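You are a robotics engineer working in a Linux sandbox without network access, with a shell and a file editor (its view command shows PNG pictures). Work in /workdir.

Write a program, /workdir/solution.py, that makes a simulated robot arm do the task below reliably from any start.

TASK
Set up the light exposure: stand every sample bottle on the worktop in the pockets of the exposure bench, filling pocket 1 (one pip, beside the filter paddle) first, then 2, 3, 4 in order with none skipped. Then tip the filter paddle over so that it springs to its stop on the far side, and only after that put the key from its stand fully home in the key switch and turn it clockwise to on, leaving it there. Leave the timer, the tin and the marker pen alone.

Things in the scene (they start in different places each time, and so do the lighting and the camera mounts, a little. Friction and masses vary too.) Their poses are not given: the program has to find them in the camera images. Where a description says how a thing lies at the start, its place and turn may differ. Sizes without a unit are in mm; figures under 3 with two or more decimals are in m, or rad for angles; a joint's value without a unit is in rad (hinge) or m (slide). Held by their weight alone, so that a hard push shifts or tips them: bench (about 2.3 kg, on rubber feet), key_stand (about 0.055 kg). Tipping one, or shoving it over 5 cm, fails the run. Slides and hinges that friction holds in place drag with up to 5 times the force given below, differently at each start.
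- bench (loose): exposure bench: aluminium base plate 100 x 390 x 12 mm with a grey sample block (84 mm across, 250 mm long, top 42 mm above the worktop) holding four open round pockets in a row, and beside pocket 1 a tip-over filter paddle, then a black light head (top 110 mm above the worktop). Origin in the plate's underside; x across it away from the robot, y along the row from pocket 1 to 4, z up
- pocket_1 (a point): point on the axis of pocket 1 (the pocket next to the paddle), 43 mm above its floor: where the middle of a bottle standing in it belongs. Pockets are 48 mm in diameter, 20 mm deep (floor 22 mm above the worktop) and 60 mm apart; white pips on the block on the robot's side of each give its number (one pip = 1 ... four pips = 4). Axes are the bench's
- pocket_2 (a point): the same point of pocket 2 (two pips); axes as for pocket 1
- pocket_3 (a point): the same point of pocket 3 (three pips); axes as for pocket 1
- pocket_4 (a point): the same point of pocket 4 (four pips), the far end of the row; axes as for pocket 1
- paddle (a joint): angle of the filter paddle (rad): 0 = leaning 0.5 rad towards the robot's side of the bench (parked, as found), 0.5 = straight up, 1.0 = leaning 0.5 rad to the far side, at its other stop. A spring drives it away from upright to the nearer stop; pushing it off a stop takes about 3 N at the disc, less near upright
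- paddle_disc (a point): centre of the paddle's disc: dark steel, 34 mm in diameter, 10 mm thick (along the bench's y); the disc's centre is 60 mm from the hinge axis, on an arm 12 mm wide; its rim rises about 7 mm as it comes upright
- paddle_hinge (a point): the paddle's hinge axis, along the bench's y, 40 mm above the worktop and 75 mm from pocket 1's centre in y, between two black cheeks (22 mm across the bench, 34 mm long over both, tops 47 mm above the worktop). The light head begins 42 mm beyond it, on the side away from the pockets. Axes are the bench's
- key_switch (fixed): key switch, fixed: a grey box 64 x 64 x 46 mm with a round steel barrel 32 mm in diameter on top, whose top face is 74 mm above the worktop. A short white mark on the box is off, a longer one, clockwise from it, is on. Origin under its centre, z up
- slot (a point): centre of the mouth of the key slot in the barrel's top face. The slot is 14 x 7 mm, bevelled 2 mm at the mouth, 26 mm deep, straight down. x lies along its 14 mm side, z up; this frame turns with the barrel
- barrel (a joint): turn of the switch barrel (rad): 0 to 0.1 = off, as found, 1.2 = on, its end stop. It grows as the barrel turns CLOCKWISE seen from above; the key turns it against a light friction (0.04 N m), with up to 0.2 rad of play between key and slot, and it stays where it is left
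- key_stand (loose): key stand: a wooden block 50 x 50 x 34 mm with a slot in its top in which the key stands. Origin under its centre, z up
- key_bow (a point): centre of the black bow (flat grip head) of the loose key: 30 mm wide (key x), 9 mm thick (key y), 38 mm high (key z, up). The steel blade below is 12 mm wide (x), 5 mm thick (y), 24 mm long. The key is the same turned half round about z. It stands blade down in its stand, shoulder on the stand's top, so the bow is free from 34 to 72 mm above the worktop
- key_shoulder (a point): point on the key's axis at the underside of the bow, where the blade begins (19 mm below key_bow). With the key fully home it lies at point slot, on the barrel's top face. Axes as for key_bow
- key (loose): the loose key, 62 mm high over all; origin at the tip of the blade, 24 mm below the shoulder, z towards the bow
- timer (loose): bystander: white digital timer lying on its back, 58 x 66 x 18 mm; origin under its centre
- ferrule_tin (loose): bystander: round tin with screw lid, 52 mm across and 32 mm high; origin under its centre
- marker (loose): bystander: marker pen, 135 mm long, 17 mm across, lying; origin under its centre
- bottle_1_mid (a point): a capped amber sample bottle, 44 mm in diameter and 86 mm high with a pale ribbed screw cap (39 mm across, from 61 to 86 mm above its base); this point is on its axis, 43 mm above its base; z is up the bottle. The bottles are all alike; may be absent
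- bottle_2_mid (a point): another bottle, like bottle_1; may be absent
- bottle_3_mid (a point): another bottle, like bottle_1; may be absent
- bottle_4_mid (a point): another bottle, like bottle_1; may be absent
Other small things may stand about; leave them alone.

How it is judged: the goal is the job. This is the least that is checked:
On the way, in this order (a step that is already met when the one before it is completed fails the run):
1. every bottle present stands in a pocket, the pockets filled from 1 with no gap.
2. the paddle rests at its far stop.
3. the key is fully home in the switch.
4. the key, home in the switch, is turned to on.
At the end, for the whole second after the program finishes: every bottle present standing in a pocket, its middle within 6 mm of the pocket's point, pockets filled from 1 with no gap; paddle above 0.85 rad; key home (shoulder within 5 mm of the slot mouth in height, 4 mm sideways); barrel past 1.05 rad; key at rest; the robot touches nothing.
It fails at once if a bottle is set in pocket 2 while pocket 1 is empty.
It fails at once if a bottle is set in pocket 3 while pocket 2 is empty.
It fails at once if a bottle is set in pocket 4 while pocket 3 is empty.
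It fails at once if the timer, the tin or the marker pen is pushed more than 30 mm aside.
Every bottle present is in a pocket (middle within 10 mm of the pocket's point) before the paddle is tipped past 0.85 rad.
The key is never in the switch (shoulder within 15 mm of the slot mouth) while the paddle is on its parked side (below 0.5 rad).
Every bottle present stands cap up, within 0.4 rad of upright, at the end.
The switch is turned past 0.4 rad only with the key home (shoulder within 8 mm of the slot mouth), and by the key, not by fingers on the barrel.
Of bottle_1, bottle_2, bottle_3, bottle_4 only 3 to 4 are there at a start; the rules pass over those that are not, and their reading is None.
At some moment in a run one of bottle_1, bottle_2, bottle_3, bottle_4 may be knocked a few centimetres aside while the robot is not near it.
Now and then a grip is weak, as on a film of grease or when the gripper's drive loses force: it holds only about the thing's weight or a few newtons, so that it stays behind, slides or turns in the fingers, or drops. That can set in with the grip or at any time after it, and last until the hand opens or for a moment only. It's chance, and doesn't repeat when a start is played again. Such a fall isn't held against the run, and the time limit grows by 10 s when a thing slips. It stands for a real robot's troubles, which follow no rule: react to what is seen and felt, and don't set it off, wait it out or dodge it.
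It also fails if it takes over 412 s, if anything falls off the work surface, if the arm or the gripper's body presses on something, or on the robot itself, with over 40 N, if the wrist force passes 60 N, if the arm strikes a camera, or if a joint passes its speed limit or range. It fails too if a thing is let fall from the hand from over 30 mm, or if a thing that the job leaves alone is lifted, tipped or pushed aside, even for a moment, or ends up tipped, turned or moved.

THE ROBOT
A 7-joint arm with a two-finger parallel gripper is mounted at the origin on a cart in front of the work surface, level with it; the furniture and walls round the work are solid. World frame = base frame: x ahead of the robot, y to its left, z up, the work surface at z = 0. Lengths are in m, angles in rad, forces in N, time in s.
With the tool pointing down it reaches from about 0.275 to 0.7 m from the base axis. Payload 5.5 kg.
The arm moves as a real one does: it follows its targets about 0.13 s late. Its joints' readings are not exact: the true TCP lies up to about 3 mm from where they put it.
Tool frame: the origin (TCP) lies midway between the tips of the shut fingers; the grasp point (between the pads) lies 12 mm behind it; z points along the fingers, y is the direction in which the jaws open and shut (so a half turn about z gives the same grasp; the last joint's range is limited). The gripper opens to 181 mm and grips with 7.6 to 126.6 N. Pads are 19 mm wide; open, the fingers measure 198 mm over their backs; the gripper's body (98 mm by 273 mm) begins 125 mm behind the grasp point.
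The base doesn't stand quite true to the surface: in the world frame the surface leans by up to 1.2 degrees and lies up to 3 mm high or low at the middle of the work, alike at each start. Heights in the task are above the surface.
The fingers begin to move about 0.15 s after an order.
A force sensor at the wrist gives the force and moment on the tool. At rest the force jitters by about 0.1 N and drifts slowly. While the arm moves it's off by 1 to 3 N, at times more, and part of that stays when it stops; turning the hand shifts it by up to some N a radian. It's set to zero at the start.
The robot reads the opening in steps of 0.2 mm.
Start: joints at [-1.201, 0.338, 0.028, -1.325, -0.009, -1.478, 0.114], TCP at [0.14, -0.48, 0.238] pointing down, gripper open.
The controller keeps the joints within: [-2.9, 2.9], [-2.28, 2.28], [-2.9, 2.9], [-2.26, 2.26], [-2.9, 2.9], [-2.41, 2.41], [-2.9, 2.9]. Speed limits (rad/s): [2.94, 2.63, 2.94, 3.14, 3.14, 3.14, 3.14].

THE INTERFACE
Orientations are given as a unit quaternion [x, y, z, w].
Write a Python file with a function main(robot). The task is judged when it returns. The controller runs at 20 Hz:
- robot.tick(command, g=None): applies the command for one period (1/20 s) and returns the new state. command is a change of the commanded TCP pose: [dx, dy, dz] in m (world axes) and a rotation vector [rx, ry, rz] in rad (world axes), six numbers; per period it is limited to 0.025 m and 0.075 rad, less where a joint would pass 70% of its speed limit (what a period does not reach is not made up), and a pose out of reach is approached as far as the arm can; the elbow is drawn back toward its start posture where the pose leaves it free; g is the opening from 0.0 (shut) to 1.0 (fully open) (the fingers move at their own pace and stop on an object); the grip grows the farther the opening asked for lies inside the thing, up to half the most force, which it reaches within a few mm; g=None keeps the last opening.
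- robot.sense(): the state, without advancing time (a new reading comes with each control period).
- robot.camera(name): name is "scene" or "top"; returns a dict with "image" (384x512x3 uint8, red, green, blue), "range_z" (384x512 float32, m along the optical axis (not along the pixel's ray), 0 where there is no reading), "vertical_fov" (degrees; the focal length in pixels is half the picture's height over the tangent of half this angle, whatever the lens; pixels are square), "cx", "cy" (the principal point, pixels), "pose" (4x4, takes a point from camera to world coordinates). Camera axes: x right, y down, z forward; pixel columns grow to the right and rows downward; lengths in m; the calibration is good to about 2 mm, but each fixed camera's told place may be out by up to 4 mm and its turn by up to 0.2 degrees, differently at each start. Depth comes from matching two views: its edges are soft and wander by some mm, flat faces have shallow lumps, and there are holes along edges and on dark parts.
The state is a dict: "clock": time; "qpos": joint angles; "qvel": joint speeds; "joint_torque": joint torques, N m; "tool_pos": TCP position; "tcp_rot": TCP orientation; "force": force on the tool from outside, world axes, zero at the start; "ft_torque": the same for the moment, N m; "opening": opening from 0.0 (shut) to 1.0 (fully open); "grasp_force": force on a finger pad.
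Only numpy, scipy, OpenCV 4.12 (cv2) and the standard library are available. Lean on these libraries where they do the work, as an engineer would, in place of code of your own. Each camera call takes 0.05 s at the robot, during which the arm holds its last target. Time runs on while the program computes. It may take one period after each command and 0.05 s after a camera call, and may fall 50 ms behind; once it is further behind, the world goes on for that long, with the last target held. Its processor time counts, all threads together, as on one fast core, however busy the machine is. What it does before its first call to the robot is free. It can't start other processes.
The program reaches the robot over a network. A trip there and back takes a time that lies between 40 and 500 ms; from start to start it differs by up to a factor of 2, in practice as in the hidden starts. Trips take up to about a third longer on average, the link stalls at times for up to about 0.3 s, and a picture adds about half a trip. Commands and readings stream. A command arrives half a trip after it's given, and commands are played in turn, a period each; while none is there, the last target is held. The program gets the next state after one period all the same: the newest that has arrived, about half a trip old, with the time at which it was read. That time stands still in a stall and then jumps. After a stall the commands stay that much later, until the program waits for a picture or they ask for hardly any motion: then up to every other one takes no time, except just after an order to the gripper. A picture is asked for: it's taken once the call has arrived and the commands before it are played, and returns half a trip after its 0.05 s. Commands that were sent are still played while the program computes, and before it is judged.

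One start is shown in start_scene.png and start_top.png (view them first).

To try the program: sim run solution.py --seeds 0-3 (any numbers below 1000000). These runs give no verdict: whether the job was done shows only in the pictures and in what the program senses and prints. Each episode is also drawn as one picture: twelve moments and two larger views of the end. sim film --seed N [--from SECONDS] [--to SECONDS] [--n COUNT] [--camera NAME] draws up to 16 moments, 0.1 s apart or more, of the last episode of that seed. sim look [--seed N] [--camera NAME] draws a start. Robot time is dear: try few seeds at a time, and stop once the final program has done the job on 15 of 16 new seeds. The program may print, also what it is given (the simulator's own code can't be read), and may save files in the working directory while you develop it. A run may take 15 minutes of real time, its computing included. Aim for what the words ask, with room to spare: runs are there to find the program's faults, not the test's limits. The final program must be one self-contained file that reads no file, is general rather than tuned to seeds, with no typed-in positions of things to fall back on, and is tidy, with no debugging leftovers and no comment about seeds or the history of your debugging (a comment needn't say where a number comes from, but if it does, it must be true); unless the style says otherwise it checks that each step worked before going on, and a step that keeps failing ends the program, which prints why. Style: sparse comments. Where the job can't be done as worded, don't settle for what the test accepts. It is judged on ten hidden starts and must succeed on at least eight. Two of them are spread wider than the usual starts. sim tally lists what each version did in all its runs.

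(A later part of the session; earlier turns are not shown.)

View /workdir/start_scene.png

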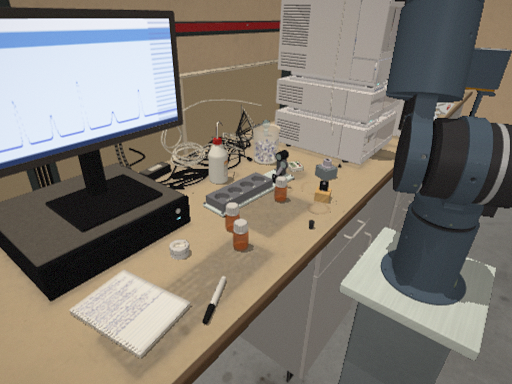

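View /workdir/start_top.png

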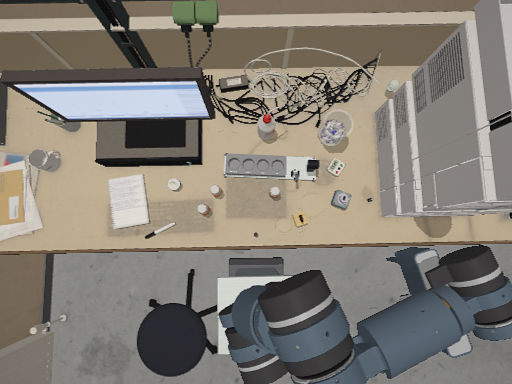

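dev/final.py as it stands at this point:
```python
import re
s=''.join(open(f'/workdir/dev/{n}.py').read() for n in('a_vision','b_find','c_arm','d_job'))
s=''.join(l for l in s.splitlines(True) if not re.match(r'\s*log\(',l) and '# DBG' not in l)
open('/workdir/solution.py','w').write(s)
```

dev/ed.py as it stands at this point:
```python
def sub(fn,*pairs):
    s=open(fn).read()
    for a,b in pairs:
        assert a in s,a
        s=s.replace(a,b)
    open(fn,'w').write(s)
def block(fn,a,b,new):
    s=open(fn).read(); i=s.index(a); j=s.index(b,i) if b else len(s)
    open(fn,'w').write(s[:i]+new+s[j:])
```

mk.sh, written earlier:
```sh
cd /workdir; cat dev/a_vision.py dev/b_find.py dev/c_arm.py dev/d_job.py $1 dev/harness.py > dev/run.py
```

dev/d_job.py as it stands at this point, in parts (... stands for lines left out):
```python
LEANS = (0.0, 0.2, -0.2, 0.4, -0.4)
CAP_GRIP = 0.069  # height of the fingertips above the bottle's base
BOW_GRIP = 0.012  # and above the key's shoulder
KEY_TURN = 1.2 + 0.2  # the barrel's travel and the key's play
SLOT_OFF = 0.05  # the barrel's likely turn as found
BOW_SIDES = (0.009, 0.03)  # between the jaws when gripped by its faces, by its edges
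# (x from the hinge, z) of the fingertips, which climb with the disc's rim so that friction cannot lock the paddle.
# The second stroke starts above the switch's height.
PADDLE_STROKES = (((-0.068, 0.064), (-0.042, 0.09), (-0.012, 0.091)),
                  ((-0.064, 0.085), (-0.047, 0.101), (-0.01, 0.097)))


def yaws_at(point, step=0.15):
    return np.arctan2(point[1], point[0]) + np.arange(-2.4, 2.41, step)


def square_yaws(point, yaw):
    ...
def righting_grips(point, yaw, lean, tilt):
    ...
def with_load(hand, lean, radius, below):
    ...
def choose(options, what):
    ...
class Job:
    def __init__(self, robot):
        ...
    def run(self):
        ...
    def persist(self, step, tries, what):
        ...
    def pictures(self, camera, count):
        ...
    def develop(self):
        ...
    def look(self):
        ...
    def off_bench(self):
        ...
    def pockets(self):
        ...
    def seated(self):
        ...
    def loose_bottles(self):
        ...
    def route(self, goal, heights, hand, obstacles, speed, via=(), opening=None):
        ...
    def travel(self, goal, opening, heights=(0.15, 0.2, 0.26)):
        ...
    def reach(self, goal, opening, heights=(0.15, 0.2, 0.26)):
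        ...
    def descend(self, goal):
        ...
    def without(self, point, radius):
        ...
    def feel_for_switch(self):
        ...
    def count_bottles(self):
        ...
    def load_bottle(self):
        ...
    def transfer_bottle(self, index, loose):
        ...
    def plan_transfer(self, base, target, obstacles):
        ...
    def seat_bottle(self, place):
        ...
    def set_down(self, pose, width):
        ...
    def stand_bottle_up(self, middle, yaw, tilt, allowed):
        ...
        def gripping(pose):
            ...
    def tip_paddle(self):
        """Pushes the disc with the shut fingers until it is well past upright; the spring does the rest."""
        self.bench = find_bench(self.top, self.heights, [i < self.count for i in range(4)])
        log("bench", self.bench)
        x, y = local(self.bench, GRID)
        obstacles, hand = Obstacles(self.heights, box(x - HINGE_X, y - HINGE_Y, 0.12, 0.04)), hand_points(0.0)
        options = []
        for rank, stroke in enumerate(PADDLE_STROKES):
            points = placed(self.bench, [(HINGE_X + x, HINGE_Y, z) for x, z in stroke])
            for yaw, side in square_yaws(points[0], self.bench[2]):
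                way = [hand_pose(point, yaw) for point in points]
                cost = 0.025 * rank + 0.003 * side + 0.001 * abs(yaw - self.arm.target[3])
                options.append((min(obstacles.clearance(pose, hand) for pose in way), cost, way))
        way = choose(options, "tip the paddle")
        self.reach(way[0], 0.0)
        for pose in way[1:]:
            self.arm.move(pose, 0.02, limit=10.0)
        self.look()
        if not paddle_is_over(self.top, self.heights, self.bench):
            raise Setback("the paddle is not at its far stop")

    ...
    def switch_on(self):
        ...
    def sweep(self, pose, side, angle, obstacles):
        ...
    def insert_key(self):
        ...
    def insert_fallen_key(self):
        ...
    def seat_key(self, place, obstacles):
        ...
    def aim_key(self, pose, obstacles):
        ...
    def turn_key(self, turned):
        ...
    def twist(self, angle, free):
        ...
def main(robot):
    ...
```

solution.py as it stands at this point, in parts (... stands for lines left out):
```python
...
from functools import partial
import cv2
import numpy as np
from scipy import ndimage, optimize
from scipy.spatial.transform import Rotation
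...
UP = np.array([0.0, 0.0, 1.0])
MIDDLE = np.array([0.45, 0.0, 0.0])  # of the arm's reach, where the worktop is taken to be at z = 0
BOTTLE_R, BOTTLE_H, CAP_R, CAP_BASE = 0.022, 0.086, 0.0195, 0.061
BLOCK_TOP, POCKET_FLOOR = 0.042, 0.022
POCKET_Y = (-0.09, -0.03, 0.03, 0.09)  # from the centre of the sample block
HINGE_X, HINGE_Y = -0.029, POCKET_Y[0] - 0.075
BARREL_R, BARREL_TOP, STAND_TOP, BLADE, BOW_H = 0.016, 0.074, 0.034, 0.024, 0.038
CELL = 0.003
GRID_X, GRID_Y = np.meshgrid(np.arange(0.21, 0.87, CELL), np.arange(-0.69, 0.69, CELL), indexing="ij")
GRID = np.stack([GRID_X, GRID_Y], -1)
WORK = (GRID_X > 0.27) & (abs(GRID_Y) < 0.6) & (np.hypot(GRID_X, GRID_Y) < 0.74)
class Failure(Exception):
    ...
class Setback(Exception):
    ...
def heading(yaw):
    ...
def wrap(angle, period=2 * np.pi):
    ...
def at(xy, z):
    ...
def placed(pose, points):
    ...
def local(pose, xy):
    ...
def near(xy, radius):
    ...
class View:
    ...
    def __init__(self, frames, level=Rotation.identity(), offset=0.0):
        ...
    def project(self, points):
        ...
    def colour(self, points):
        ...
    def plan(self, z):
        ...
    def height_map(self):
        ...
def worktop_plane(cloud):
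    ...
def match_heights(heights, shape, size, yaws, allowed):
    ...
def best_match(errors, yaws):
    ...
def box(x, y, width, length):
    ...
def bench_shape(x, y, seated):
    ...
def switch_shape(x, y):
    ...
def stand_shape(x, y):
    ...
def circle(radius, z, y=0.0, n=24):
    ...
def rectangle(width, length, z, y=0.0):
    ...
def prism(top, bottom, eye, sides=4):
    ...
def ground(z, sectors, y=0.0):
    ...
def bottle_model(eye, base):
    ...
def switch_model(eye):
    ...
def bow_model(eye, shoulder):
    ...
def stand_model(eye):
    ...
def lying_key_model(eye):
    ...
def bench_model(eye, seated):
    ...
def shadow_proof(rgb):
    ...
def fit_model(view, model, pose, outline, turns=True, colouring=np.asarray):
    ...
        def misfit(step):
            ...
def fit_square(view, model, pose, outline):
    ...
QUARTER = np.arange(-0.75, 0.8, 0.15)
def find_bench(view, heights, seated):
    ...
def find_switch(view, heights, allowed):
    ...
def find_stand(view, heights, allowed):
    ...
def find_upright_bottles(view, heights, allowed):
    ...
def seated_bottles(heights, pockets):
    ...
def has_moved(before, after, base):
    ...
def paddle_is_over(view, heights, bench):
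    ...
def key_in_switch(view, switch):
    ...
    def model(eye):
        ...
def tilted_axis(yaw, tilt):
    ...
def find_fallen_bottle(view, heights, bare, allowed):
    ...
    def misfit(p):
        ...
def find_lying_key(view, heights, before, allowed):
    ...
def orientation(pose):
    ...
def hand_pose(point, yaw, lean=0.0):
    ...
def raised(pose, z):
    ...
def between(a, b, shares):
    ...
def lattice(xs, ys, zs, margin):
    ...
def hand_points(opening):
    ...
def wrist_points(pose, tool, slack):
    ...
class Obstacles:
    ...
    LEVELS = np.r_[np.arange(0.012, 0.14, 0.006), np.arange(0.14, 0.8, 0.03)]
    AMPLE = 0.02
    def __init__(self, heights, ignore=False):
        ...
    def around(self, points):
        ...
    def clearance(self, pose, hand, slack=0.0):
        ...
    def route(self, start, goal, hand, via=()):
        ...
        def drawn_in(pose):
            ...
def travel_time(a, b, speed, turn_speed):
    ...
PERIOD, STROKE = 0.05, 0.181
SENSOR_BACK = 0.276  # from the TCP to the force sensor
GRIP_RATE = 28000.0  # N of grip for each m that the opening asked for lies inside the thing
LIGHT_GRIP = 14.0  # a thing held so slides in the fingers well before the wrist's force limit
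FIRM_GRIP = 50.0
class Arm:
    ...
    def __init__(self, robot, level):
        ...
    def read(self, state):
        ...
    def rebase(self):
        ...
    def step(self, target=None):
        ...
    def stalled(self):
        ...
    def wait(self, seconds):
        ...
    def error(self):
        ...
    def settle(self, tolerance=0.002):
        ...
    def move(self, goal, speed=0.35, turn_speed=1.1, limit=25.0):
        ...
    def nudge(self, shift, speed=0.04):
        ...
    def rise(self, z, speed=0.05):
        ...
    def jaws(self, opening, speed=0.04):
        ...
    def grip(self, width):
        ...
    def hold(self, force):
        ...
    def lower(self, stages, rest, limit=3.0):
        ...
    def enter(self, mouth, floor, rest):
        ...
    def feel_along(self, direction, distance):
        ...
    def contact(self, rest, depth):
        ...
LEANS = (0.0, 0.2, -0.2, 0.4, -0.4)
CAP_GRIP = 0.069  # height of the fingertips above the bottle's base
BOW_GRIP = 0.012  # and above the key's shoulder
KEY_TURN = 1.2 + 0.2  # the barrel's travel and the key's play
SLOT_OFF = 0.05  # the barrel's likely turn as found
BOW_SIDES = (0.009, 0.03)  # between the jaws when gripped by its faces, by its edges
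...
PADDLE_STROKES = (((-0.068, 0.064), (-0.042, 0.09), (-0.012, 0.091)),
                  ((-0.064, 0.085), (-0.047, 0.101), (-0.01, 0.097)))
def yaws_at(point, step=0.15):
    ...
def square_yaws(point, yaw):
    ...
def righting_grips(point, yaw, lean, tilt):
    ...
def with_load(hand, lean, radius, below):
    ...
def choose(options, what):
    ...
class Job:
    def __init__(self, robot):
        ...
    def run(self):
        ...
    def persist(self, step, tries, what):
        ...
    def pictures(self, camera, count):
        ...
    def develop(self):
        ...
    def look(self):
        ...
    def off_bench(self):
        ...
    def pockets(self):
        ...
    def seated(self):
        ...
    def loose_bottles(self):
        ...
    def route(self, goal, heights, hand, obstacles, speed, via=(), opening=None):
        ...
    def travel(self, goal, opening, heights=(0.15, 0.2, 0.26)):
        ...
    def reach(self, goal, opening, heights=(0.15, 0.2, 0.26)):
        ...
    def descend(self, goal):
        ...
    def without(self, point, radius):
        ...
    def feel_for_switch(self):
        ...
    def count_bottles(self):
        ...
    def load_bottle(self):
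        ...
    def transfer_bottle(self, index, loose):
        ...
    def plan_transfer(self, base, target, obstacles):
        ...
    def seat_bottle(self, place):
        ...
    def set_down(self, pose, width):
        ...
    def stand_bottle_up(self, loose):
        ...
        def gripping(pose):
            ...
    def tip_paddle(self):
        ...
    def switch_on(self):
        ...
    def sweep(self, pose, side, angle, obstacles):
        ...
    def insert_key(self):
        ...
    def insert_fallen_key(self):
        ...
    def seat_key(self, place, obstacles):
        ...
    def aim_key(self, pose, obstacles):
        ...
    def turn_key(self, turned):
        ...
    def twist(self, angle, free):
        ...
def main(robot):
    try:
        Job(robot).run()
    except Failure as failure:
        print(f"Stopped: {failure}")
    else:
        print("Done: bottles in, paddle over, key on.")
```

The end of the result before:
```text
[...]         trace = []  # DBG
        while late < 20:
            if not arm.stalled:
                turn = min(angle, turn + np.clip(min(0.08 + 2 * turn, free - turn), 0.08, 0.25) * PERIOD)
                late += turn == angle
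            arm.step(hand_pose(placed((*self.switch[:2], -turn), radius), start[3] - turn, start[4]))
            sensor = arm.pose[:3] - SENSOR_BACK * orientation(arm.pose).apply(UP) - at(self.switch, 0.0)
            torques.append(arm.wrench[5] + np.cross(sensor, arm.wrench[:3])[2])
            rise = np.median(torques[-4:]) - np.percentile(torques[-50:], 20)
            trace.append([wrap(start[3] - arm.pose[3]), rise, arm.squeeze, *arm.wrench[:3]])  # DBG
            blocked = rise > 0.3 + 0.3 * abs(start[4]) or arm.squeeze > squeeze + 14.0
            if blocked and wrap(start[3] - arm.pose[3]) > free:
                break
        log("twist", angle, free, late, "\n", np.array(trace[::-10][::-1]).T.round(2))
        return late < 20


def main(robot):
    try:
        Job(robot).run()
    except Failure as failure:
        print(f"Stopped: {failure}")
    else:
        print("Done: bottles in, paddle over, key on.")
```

```bash
cd /workdir && sed -i 's/free < 0.55/free < 0.68/' dev/b_find.py && sed -i 's/    except Failure as failure:/    except (Failure, Setback) as failure:/' dev/d_job.py && sh dev/mk.sh && python3 dev/final.py && awk 'length>120' solution.py; grep -n "log(\|DBG\|trace" solution.py; sim run dev/run.py --seeds 24 2>&1 | grep -v 'moved?\|travel\|   bottle \[\|   cand\|choose move a b\|grip 0.038'
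```

```text
236:    r, g, b = np.moveaxis(np.log(rgb + 10.0), -1, 0)
seed 24: ran (195.44 s, 5.97 s of it while the program computed)
  peaks (forces smoothed over 0.04 s; joint_speed as a share of its limit): {'wrist_N': 31.45, 'joint_speed': 0.39}
  printed:
    LOG c6904e
       4.2 bench [ 0.5973 -0.061  -0.1272] switch [ 0.4617 -0.2062 -0.3154] slope [-0.0047  0.0071]
       4.2 choose feel the barrel 0.0199 0.0027 (array([ 0.4617, -0.2062,  0.066 , -1.17  ,  0.    ]), array([ 0.4617, -0.2062,  0.066 , -2.67  ,  0.    ]))
      30.1 offset [ 4.9727 -5.3841  0.    ]
      30.5 fallen False
    putting a bottle in its pocket, try 1: a bottle has moved
      35.0 setback
      41.3 fallen False
      68.1 bottle touch 1.0223 [ 0.0381 -0.3026  1.0223 -0.2247 -1.0427]
      75.8 fallen False
     101.8 bottle touch 1.1057 [ 0.0295 -0.2381  1.1057 -0.3704 -1.1376]
     110.0 fallen False
     136.7 bottle touch 1.1005 [ 0.0323 -0.2994  1.1005 -0.1163 -1.0444]
     145.3 bench [ 0.6024 -0.0666 -0.1274]
     145.3 choose tip the paddle 0.02 0.0259 [array([ 0.4892, -0.2184,  0.085 , -0.1274,  0.    ]), array([ 0.506 , -0.2206,  0.101 , -0.1274,  0.    ]), array([ 0.5427, -0.2253,  0.097 , -0.1274,  0.    ])]
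    tipping the paddle, try 1: the hand ran into something
     155.6 setback
     162.4 bench [ 0.6025 -0.0664 -0.1275]
     162.4 choose tip the paddle 0.02 0.025 [array([ 0.4892, -0.2182,  0.085 , -0.1275,  0.    ]), array([ 0.5061, -0.2204,  0.101 , -0.1275,  0.    ]), array([ 0.5428, -0.2251,  0.097 , -0.1275,  0.    ])]
    tipping the paddle, try 2: the hand ran into something
     171.5 setback
     178.8 bench [ 0.6024 -0.0666 -0.1277]
     178.8 choose tip the paddle 0.02 0.025 [array([ 0.4892, -0.2184,  0.085 , -0.1277,  0.    ]), array([ 0.506 , -0.2206,  0.101 , -0.1277,  0.    ]), array([ 0.5427, -0.2253,  0.097 , -0.1277,  0.    ])]
    tipping the paddle, try 3: the hand ran into something
     187.9 setback
    Stopped: tipping the paddle failed 3 times
seed 24 drawn, picture: /workdir/pics/film_41_24.png
1 run
```

```bash
cd /workdir/dev && cat lg.py; sed -n 1,60p harness.py 2>/dev/null; ls; cd ..; sim film --seed 24 --from 151 --to 156 --n 8
```

```text
import pickle,numpy as np
def read(tag):
    f=open(f'/workdir/logs/{tag}.pkl','rb');T=[];C=[]
    while True:
        try: x=pickle.load(f)
        except Exception: break
        (T if x[0]=='t' else C).append(x[1:])
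    return T,C
def looks(C):
    out=[];cur=None
    for n,f,t in C:
        if n=='scene': cur={'scene':[f],'top':[],'t':t};out.append(cur)
        else: cur['top'].append(f)
    return [o for o in out if o['top']]
from scipy.spatial.transform import Rotation as R
np.set_printoptions(suppress=True,linewidth=220,precision=2)
def show(tag,a,b,n=3):
    T,C=read(tag); g=lambda k:np.array([t[2][k] for t in T]); c=np.cumsum([t[0][:3] for t in T],0)+T[0][2]['tool_pos']; t=g('clock'); m=(t>a)&(t<b)
    print(np.c_[t,c*1e3,g('tool_pos')*1e3,g('force'),g('grasp_force'),g('opening')*181,np.array([x[1] for x in T])*181][m][::n])


import pickle as _pk, hashlib as _h, traceback as _tb
class _Rec:
    def __init__(s, robot):
        s.r=robot; s.f=None; s.buf=[]
    def put(s,x):
        s.buf.append(x)
        if s.f:
            for b in s.buf: _pk.dump(b,s.f)
            s.f.flush(); s.buf=[]
    def sense(s): return s.r.sense()
    def tick(s,c,g=None):
        st=s.r.tick(c,g); s.put(('t',np.array(c),g,st)); return st
    def camera(s,n):
        f=s.r.camera(n)
        if s.f is None:
            tag=_h.md5(f['pose'].tobytes()).hexdigest()[:6]; print('LOG',tag); s.f=open(f'/workdir/logs/{tag}.pkl','wb')
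        s.put(('c',n,f,s.r.sense()['clock'])); return f
_main=main
def main(robot):
    np.set_printoptions(suppress=True,linewidth=200,precision=4)
    global _R
    _R=robot
    _main(_Rec(robot))
def log(*a):
    print('%6.1f'%_R.sense()['clock'],*[np.round(x,4) if isinstance(x,(float,np.floating)) else x for x in a])
a_vision.py
b_find.py
c_arm.py
d_job.py
data
dry.py
ed.py
exp1.py
exp2.py
exp3.py
exp4.py
exp5.py
final.py
fk.py
grab.py
harness.py
k.py
lg.py
m.png
m2.png
mk.sh
o.py
p.py
run.py
scene0.png
scene1.png
t1.py
t2.py
t3.py
t4.py
t5.py
t6.py
t7.py
top0.png
top1.png
v.py
picture: /workdir/pics/part_2_24.png
```

```bash
cd /workdir/dev && python3 -c "
from lg import *
show('c6904e',151.0,155,1)"
```

View /workdir/pics/part_2_24.png

```text
[[ 151.06  489.57 -219.   ...    0.      0.47    0.  ]
 [ 151.11  489.57 -219.   ...    0.      0.47    0.  ]
 [ 151.15  489.57 -219.   ...    0.      0.47    0.  ]
 ...
 [ 154.92  512.64 -222.15 ...    1.36    0.47    0.  ]
 [ 154.93  511.97 -222.05 ...    1.32    0.47    0.  ]
 [ 154.98  511.3  -221.96 ...    1.21    0.47    0.  ]]
```

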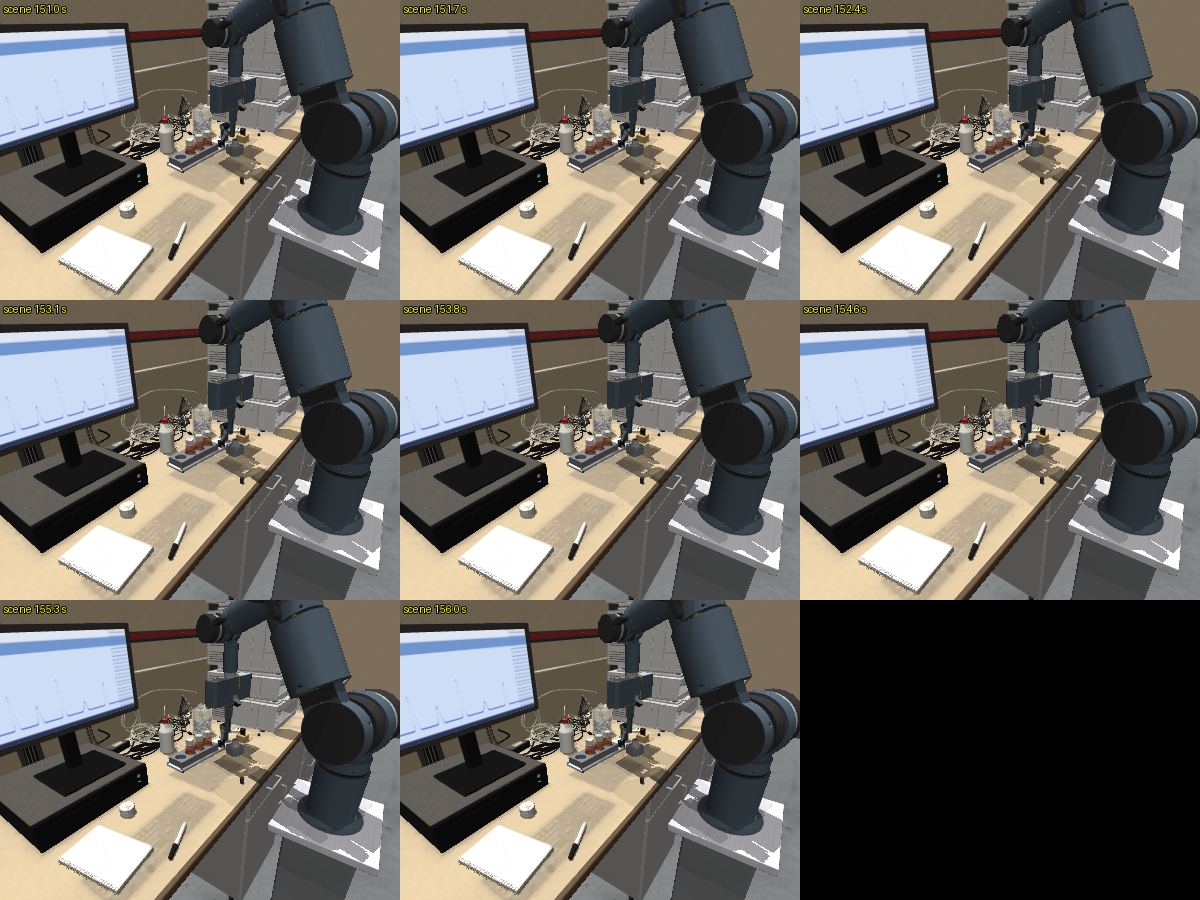

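```bash
cd /workdir/dev && python3 -c "
from lg import *
np.set_printoptions(threshold=100000)
show('c6904e',151.0,155,2)"; ls -t ../logs | head -20
```

```text
[[ 151.06  489.57 -219.     83.27  489.63 -219.31   83.52    0.65   -1.41    0.38    0.      0.47    0.  ]
 [ 151.15  489.57 -219.     83.27  489.8  -219.36   83.58    0.81   -1.46    0.23    0.      0.47    0.  ]
 [ 151.25  489.68 -219.02   83.37  489.92 -219.41   83.62    0.32   -1.18    0.2     0.      0.47    0.  ]
 [ 151.37  489.98 -219.06   83.65  490.03 -219.45   83.65    0.34   -1.29    0.23    0.      0.47    0.  ]
 [ 151.46  490.47 -219.13   84.11  490.09 -219.46   83.67    0.17   -1.46    0.13    0.      0.47    0.  ]
 [ 151.56  491.11 -219.22   84.71  490.15 -219.48   83.68    0.45   -1.36    0.15    0.      0.47    0.  ]
 [ 151.63  491.89 -219.33   85.45  490.19 -219.49   83.68    0.33   -1.5     0.11    0.      0.47    0.  ]
 [ 151.72  492.79 -219.46   86.29  490.23 -219.51   83.69    0.24   -1.39    0.23    0.      0.47    0.  ]
 [ 151.87  493.78 -219.6    87.22  490.26 -219.51   83.85    0.21   -1.2    -0.16    0.      0.47    0.  ]
 [ 151.96  494.85 -219.74   88.23  490.31 -219.47   84.13    0.38   -1.27   -0.19    0.      0.47    0.  ]
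 [ 152.03  495.98 -219.9    89.29  490.6  -219.5    84.47    0.35   -1.35   -0.12    0.      0.47    0.  ]
 [ 152.17  497.15 -220.06   90.39  491.37 -219.59   85.26    0.66   -1.29   -0.18    0.      0.47    0.  ]
 [ 152.24  498.33 -220.22   91.49  491.92 -219.66   85.81    0.66   -1.14   -0.55    0.      0.47    0.  ]
 [ 152.32  499.5  -220.37   92.6   492.55 -219.74   86.42    0.3    -1.55   -0.25    0.      0.47    0.  ]
 [ 152.45  500.65 -220.52   93.68  493.82 -219.92   87.64    0.75   -0.99   -0.13    0.      0.47    0.  ]
 [ 152.56  501.76 -220.67   94.71  494.97 -220.07   88.73    0.28   -1.11    0.07    0.      0.47    0.  ]
 [ 152.66  502.79 -220.8    95.69  496.1  -220.22   89.79    0.49   -1.18    0.05    0.      0.47    0.  ]
 [ 152.76  503.75 -220.93   96.58  497.26 -220.38   90.88    0.3    -1.34    0.05    0.      0.47    0.  ]
 [ 152.83  504.59 -221.03   97.37  498.09 -220.48   91.7    -0.67   -1.07   -1.32    0.63    0.47    0.  ]
 [ 152.96  505.31 -221.13   98.04  499.08 -220.6    92.88   -1.6    -1.33   -1.92    0.89    0.47    0.  ]
 [ 153.03  505.87 -221.2    98.57  499.97 -220.73   93.61   -1.53   -1.37   -1.96    0.85    0.47    0.  ]
 [ 153.17  506.27 -221.25   98.95  501.76 -221.     95.21   -1.19   -1.06   -1.87    0.79    0.47    0.  ]
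 [ 153.24  506.48 -221.27   99.14  502.6  -221.11   95.98   -1.35   -1.09   -2.13    0.77    0.47    0.  ]
 [ 153.36  506.54 -221.28   99.17  503.75 -221.27   97.05   -1.21   -1.13   -1.64    0.75    0.47    0.  ]
 [ 153.41  506.75 -221.31   99.14  504.2  -221.33   97.46   -1.28   -1.02   -1.56    0.72    0.47    0.  ]
 [ 153.57  507.16 -221.37   99.09  505.44 -221.42   98.54   -0.81   -1.67   -1.6     0.69    0.47    0.  ]
 [ 153.67  507.76 -221.46   99.03  506.05 -221.42   99.04   -0.98   -1.65   -1.71    0.72    0.47    0.  ]
 [ 153.77  508.53 -221.57   98.94  506.52 -221.37   99.38   -1.01   -2.02   -1.37    0.76    0.47    0.  ]
 [ 153.87  509.46 -221.7    98.83  506.52 -221.68   99.58   -0.9    -0.5    -1.13    0.7     0.47    0.  ]
 [ 153.97  510.53 -221.85   98.71  506.52 -221.6    99.6    -1.2    -1.26   -1.1     0.79    0.47    0.  ]
 [ 154.05  511.74 -222.02   98.57  506.68 -221.66   99.63   -1.49   -0.92   -0.54    0.95    0.47    0.  ]
 [ 154.15  513.06 -222.2    98.42  507.02 -221.71   99.62   -2.5    -0.5     1.18    1.54    0.47    0.  ]
 [ 154.25  514.48 -222.4    98.25  507.42 -221.8    99.58   -4.48   -0.16    4.31    2.58    0.47    0.  ]
 [ 154.32  515.99 -222.61   98.08  507.78 -221.86   99.55   -6.49    0.3     7.79    3.62    0.47    0.  ]
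 [ 154.44  516.71 -222.71   97.99  508.35 -221.96   99.55   -9.46    1.02   13.39    5.3     0.47    0.  ]
 [ 154.57  516.29 -222.65   98.04  509.77 -222.3    99.51   -5.88   -0.46    7.71    3.34    0.47    0.  ]
 [ 154.65  515.53 -222.54   98.13  511.24 -222.66   99.33   -3.86   -0.36    5.2     2.32    0.47    0.  ]
 [ 154.77  514.5  -222.4    98.25  512.68 -223.01   99.07   -3.02   -0.31    4.17    1.85    0.47    0.  ]
 [ 154.82  513.28 -222.24   98.39  513.4  -223.2    98.96   -2.83   -0.52    3.78    1.66    0.47    0.  ]
 [ 154.93  511.97 -222.05   98.54  515.02 -223.65   98.72   -2.03   -0.48    3.01    1.32    0.47    0.  ]]
c6904e.pkl
568a7d.pkl
2208d7.pkl
b9e98a.pkl
68a019.pkl
b503c7.pkl
dafe7e.pkl
a74b63.pkl
fa0747.pkl
9624ba.pkl
da0cc0.pkl
310d2d.pkl
322147.pkl
ffa6d1.pkl
```

```bash
cd /workdir/dev && cat > t8.py <<'E'
from lg import *
import glob,os
for f in sorted(glob.glob('../logs/*.pkl'),key=os.path.getmtime):
    tag=os.path.basename(f)[:-4]
    T,C=read(tag)
    if not T: continue
    g=lambda k:np.array([t[2][k] for t in T])
    m=(g('opening')<0.01)&(g('tool_pos')[:,2]<0.105)
    if m.sum()<20: continue
    F=g('force')[m];F=F-F[0];P=g('tool_pos')[m]
    i=F[:,2].argmax()
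    print(tag,m.sum(),'minFx',F[:,0].min().round(1),'maxFz',F[i].round(1),'at',((P[i]-P[P[:,2].argmin()])*1e3).round(1))
E
python3 t8.py
```

```text
322147 386 minFx -27.9 maxFz [-27.9   2.8  30.4] at [-11.1  -3.2   2.5]
310d2d 190 minFx -3.6 maxFz [-3.6 -1.8  3.8] at [30.6  4.1 27.8]
da0cc0 190 minFx -3.0 maxFz [-2.9  0.7  2.4] at [31.8 -4.1 27.6]
9624ba 190 minFx -3.5 maxFz [-3.5  0.1  3.1] at [30.2 -4.  27.7]
fa0747 170 minFx -3.8 maxFz [-3.2 -2.7  3.3] at [28.6  9.7 27.7]
a74b63 168 minFx -4.3 maxFz [-4.3 -1.   5.3] at [30.7  3.7 27.8]
dafe7e 170 minFx -3.4 maxFz [-3.4  1.1  2.9] at [30.2 -4.7 27.7]
b503c7 165 minFx -4.5 maxFz [-4.5 -0.   3.8] at [29.1  8.5 27.8]
2208d7 164 minFx -4.0 maxFz [-4.  -1.8  4.3] at [29.4  7.5 27.9]
568a7d 152 minFx -3.6 maxFz [-3.6  1.1  3. ] at [ 25.4 -12.3  26.6]
c6904e 360 minFx -10.6 maxFz [-9.8  3.3 15.8] at [22.1 -3.7 17.5]
```

```bash
cd /workdir && python3 - <<'E'
import sys; sys.path.insert(0,'dev')
from ed import *
sub('dev/d_job.py',
("""PADDLE_STROKES = (((-0.068, 0.064), (-0.042, 0.09), (-0.012, 0.091)),
                  ((-0.064, 0.085), (-0.047, 0.101), (-0.01, 0.097)))""",
"""PADDLE_STROKES = (((-0.068, 0.062), (-0.044, 0.086), (-0.03, 0.093), (-0.012, 0.094)),
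                  ((-0.061, 0.079), (-0.046, 0.091), (-0.032, 0.097), (-0.011, 0.098)))"""),
("""        obstacles, hand = Obstacles(self.heights, box(x - HINGE_X, y - HINGE_Y, 0.12, 0.04)), hand_points(0.0)
        options = []
        for rank, stroke in enumerate(PADDLE_STROKES):
""","""        paddle, hand = box(x - HINGE_X, y - HINGE_Y, 0.12, 0.04), hand_points(0.0)
        options = []
        for rank, stroke in enumerate(PADDLE_STROKES):
            obstacles = Obstacles(self.heights, paddle | (near(self.switch, 0.05) & (stroke[0][1] > BARREL_TOP)))
"""))
E
sh dev/mk.sh && python3 dev/final.py && sim run dev/run.py --seeds 24 2>&1 | grep -v 'moved?\|travel\|   bottle \[\|   cand\|choose move a b\|grip 0.038'; cd dev; python3 t8.py | tail -1
```

```text
seed 24: ran (214.02 s, 6.38 s of it while the program computed)
  peaks (forces smoothed over 0.04 s; joint_speed as a share of its limit): {'wrist_N': 31.42, 'joint_speed': 0.39}
  printed:
    LOG c6904e
       4.9 bench [ 0.5973 -0.061  -0.1272] switch [ 0.4617 -0.2062 -0.3154] slope [-0.0047  0.0071]
       5.1 choose feel the barrel 0.0199 0.0027 (array([ 0.4617, -0.2062,  0.066 , -1.17  ,  0.    ]), array([ 0.4617, -0.2062,  0.066 , -2.67  ,  0.    ]))
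      30.8 offset [ 4.9891 -5.464   0.    ]
      31.4 fallen False
    putting a bottle in its pocket, try 1: a bottle has moved
      35.9 setback
      42.3 fallen False
      68.9 bottle touch 1.0003 [ 0.0594 -0.3096  1.0003  0.0827 -1.0968]
      77.0 fallen False
     102.8 bottle touch 1.1252 [ 0.0264 -0.1499  1.1252 -0.3646 -1.2913]
     110.9 fallen False
     137.5 bottle touch 0.8393 [ 0.0278 -0.3196  0.8393 -0.1113 -1.0798]
     146.7 bench [ 0.6025 -0.0667 -0.1275]
     146.8 choose tip the paddle 0.02 0.0259 [array([ 0.4922, -0.2189,  0.079 , -0.1275,  0.    ]), array([ 0.5071, -0.2208,  0.091 , -0.1275,  0.    ]), array([ 0.521 , -0.2226,  0.097 , -0.1275,  0.    ]), array([ 0.5418, -0.2253,  0.098 , -0.1275,  0.    ])]
     164.2 paddle 0.0029 0.0855 0.3879
     164.5 stand [ 0.5038 -0.3669 -0.0739]
     164.6 choose move the key 0.01 0.0013 (array([ 0.5038, -0.3669,  0.046 ,  1.4969,  0.    ]), array([ 0.4667, -0.2117,  0.086 ,  1.2054,  0.    ]), 1)
     175.0 grip 0.0299 13.9254 0.0296
     192.9 key touch 0.7052 [ 0.0738 -0.3373  0.7052 -0.8928 -1.3785] [ 0.9474  4.7855  7.155   1.394  -0.3295 -0.0246]
     193.0 home [ 0.13   -0.3192  0.5945 -0.8455 -1.2981] [-0.7191  4.5837 14.0655  1.3781  0.1452 -0.0151]
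     204.4 twist 1.67 1.2 0 
     [[ 0.    0.03  0.14  0.26  0.38  0.51  0.63  0.76  0.88  1.    1.08  1.13  1.17  1.21  1.25  1.29  1.33  1.37  1.41  1.45  1.49  1.53]
     [ 0.    0.05  0.07  0.16  0.16  0.12  0.08  0.02 -0.    0.   -0.01  0.   -0.02 -0.    0.01  0.01  0.01  0.01  0.01  0.05  0.21  0.3 ]
     [13.88 14.02 14.07 14.04 14.02 14.   13.98 13.95 13.92 13.91 13.89 13.91 14.57 14.85 14.85 14.86 14.87 14.87 14.88 15.   15.23 15.93]
     [ 0.23  9.75 10.    9.97 10.18 10.18 10.14 10.24  9.9  10.42 10.49  5.7   1.62 -1.96  2.05  3.19  4.09  4.75  5.86  5.48  5.83  6.33]
     [ 4.18 -0.7  -0.19  1.4   1.52  1.95  2.25  2.17  2.96  2.79  2.69  0.18  2.73  2.31 -0.23 -0.8  -1.58 -2.17 -2.56 -2.44 -3.69 -4.67]
     [30.73 11.15  9.09  9.37  9.42  9.57  9.35  9.5   9.39  9.79  9.13 24.76 28.93 10.44 11.46 10.46  9.33  8.69  7.72  7.44  6.38  6.26]]
     212.5 key in switch [-0.0004  0.0032  1.8775] [0.2743 0.2939]
    Done: bottles in, paddle over, key on.
seed 24 drawn, picture: /workdir/pics/film_42_24.png
1 run
c6904e 154 minFx -3.4 maxFz [-3.4  1.8  4.2] at [21.7 -3.7 15.5]
```

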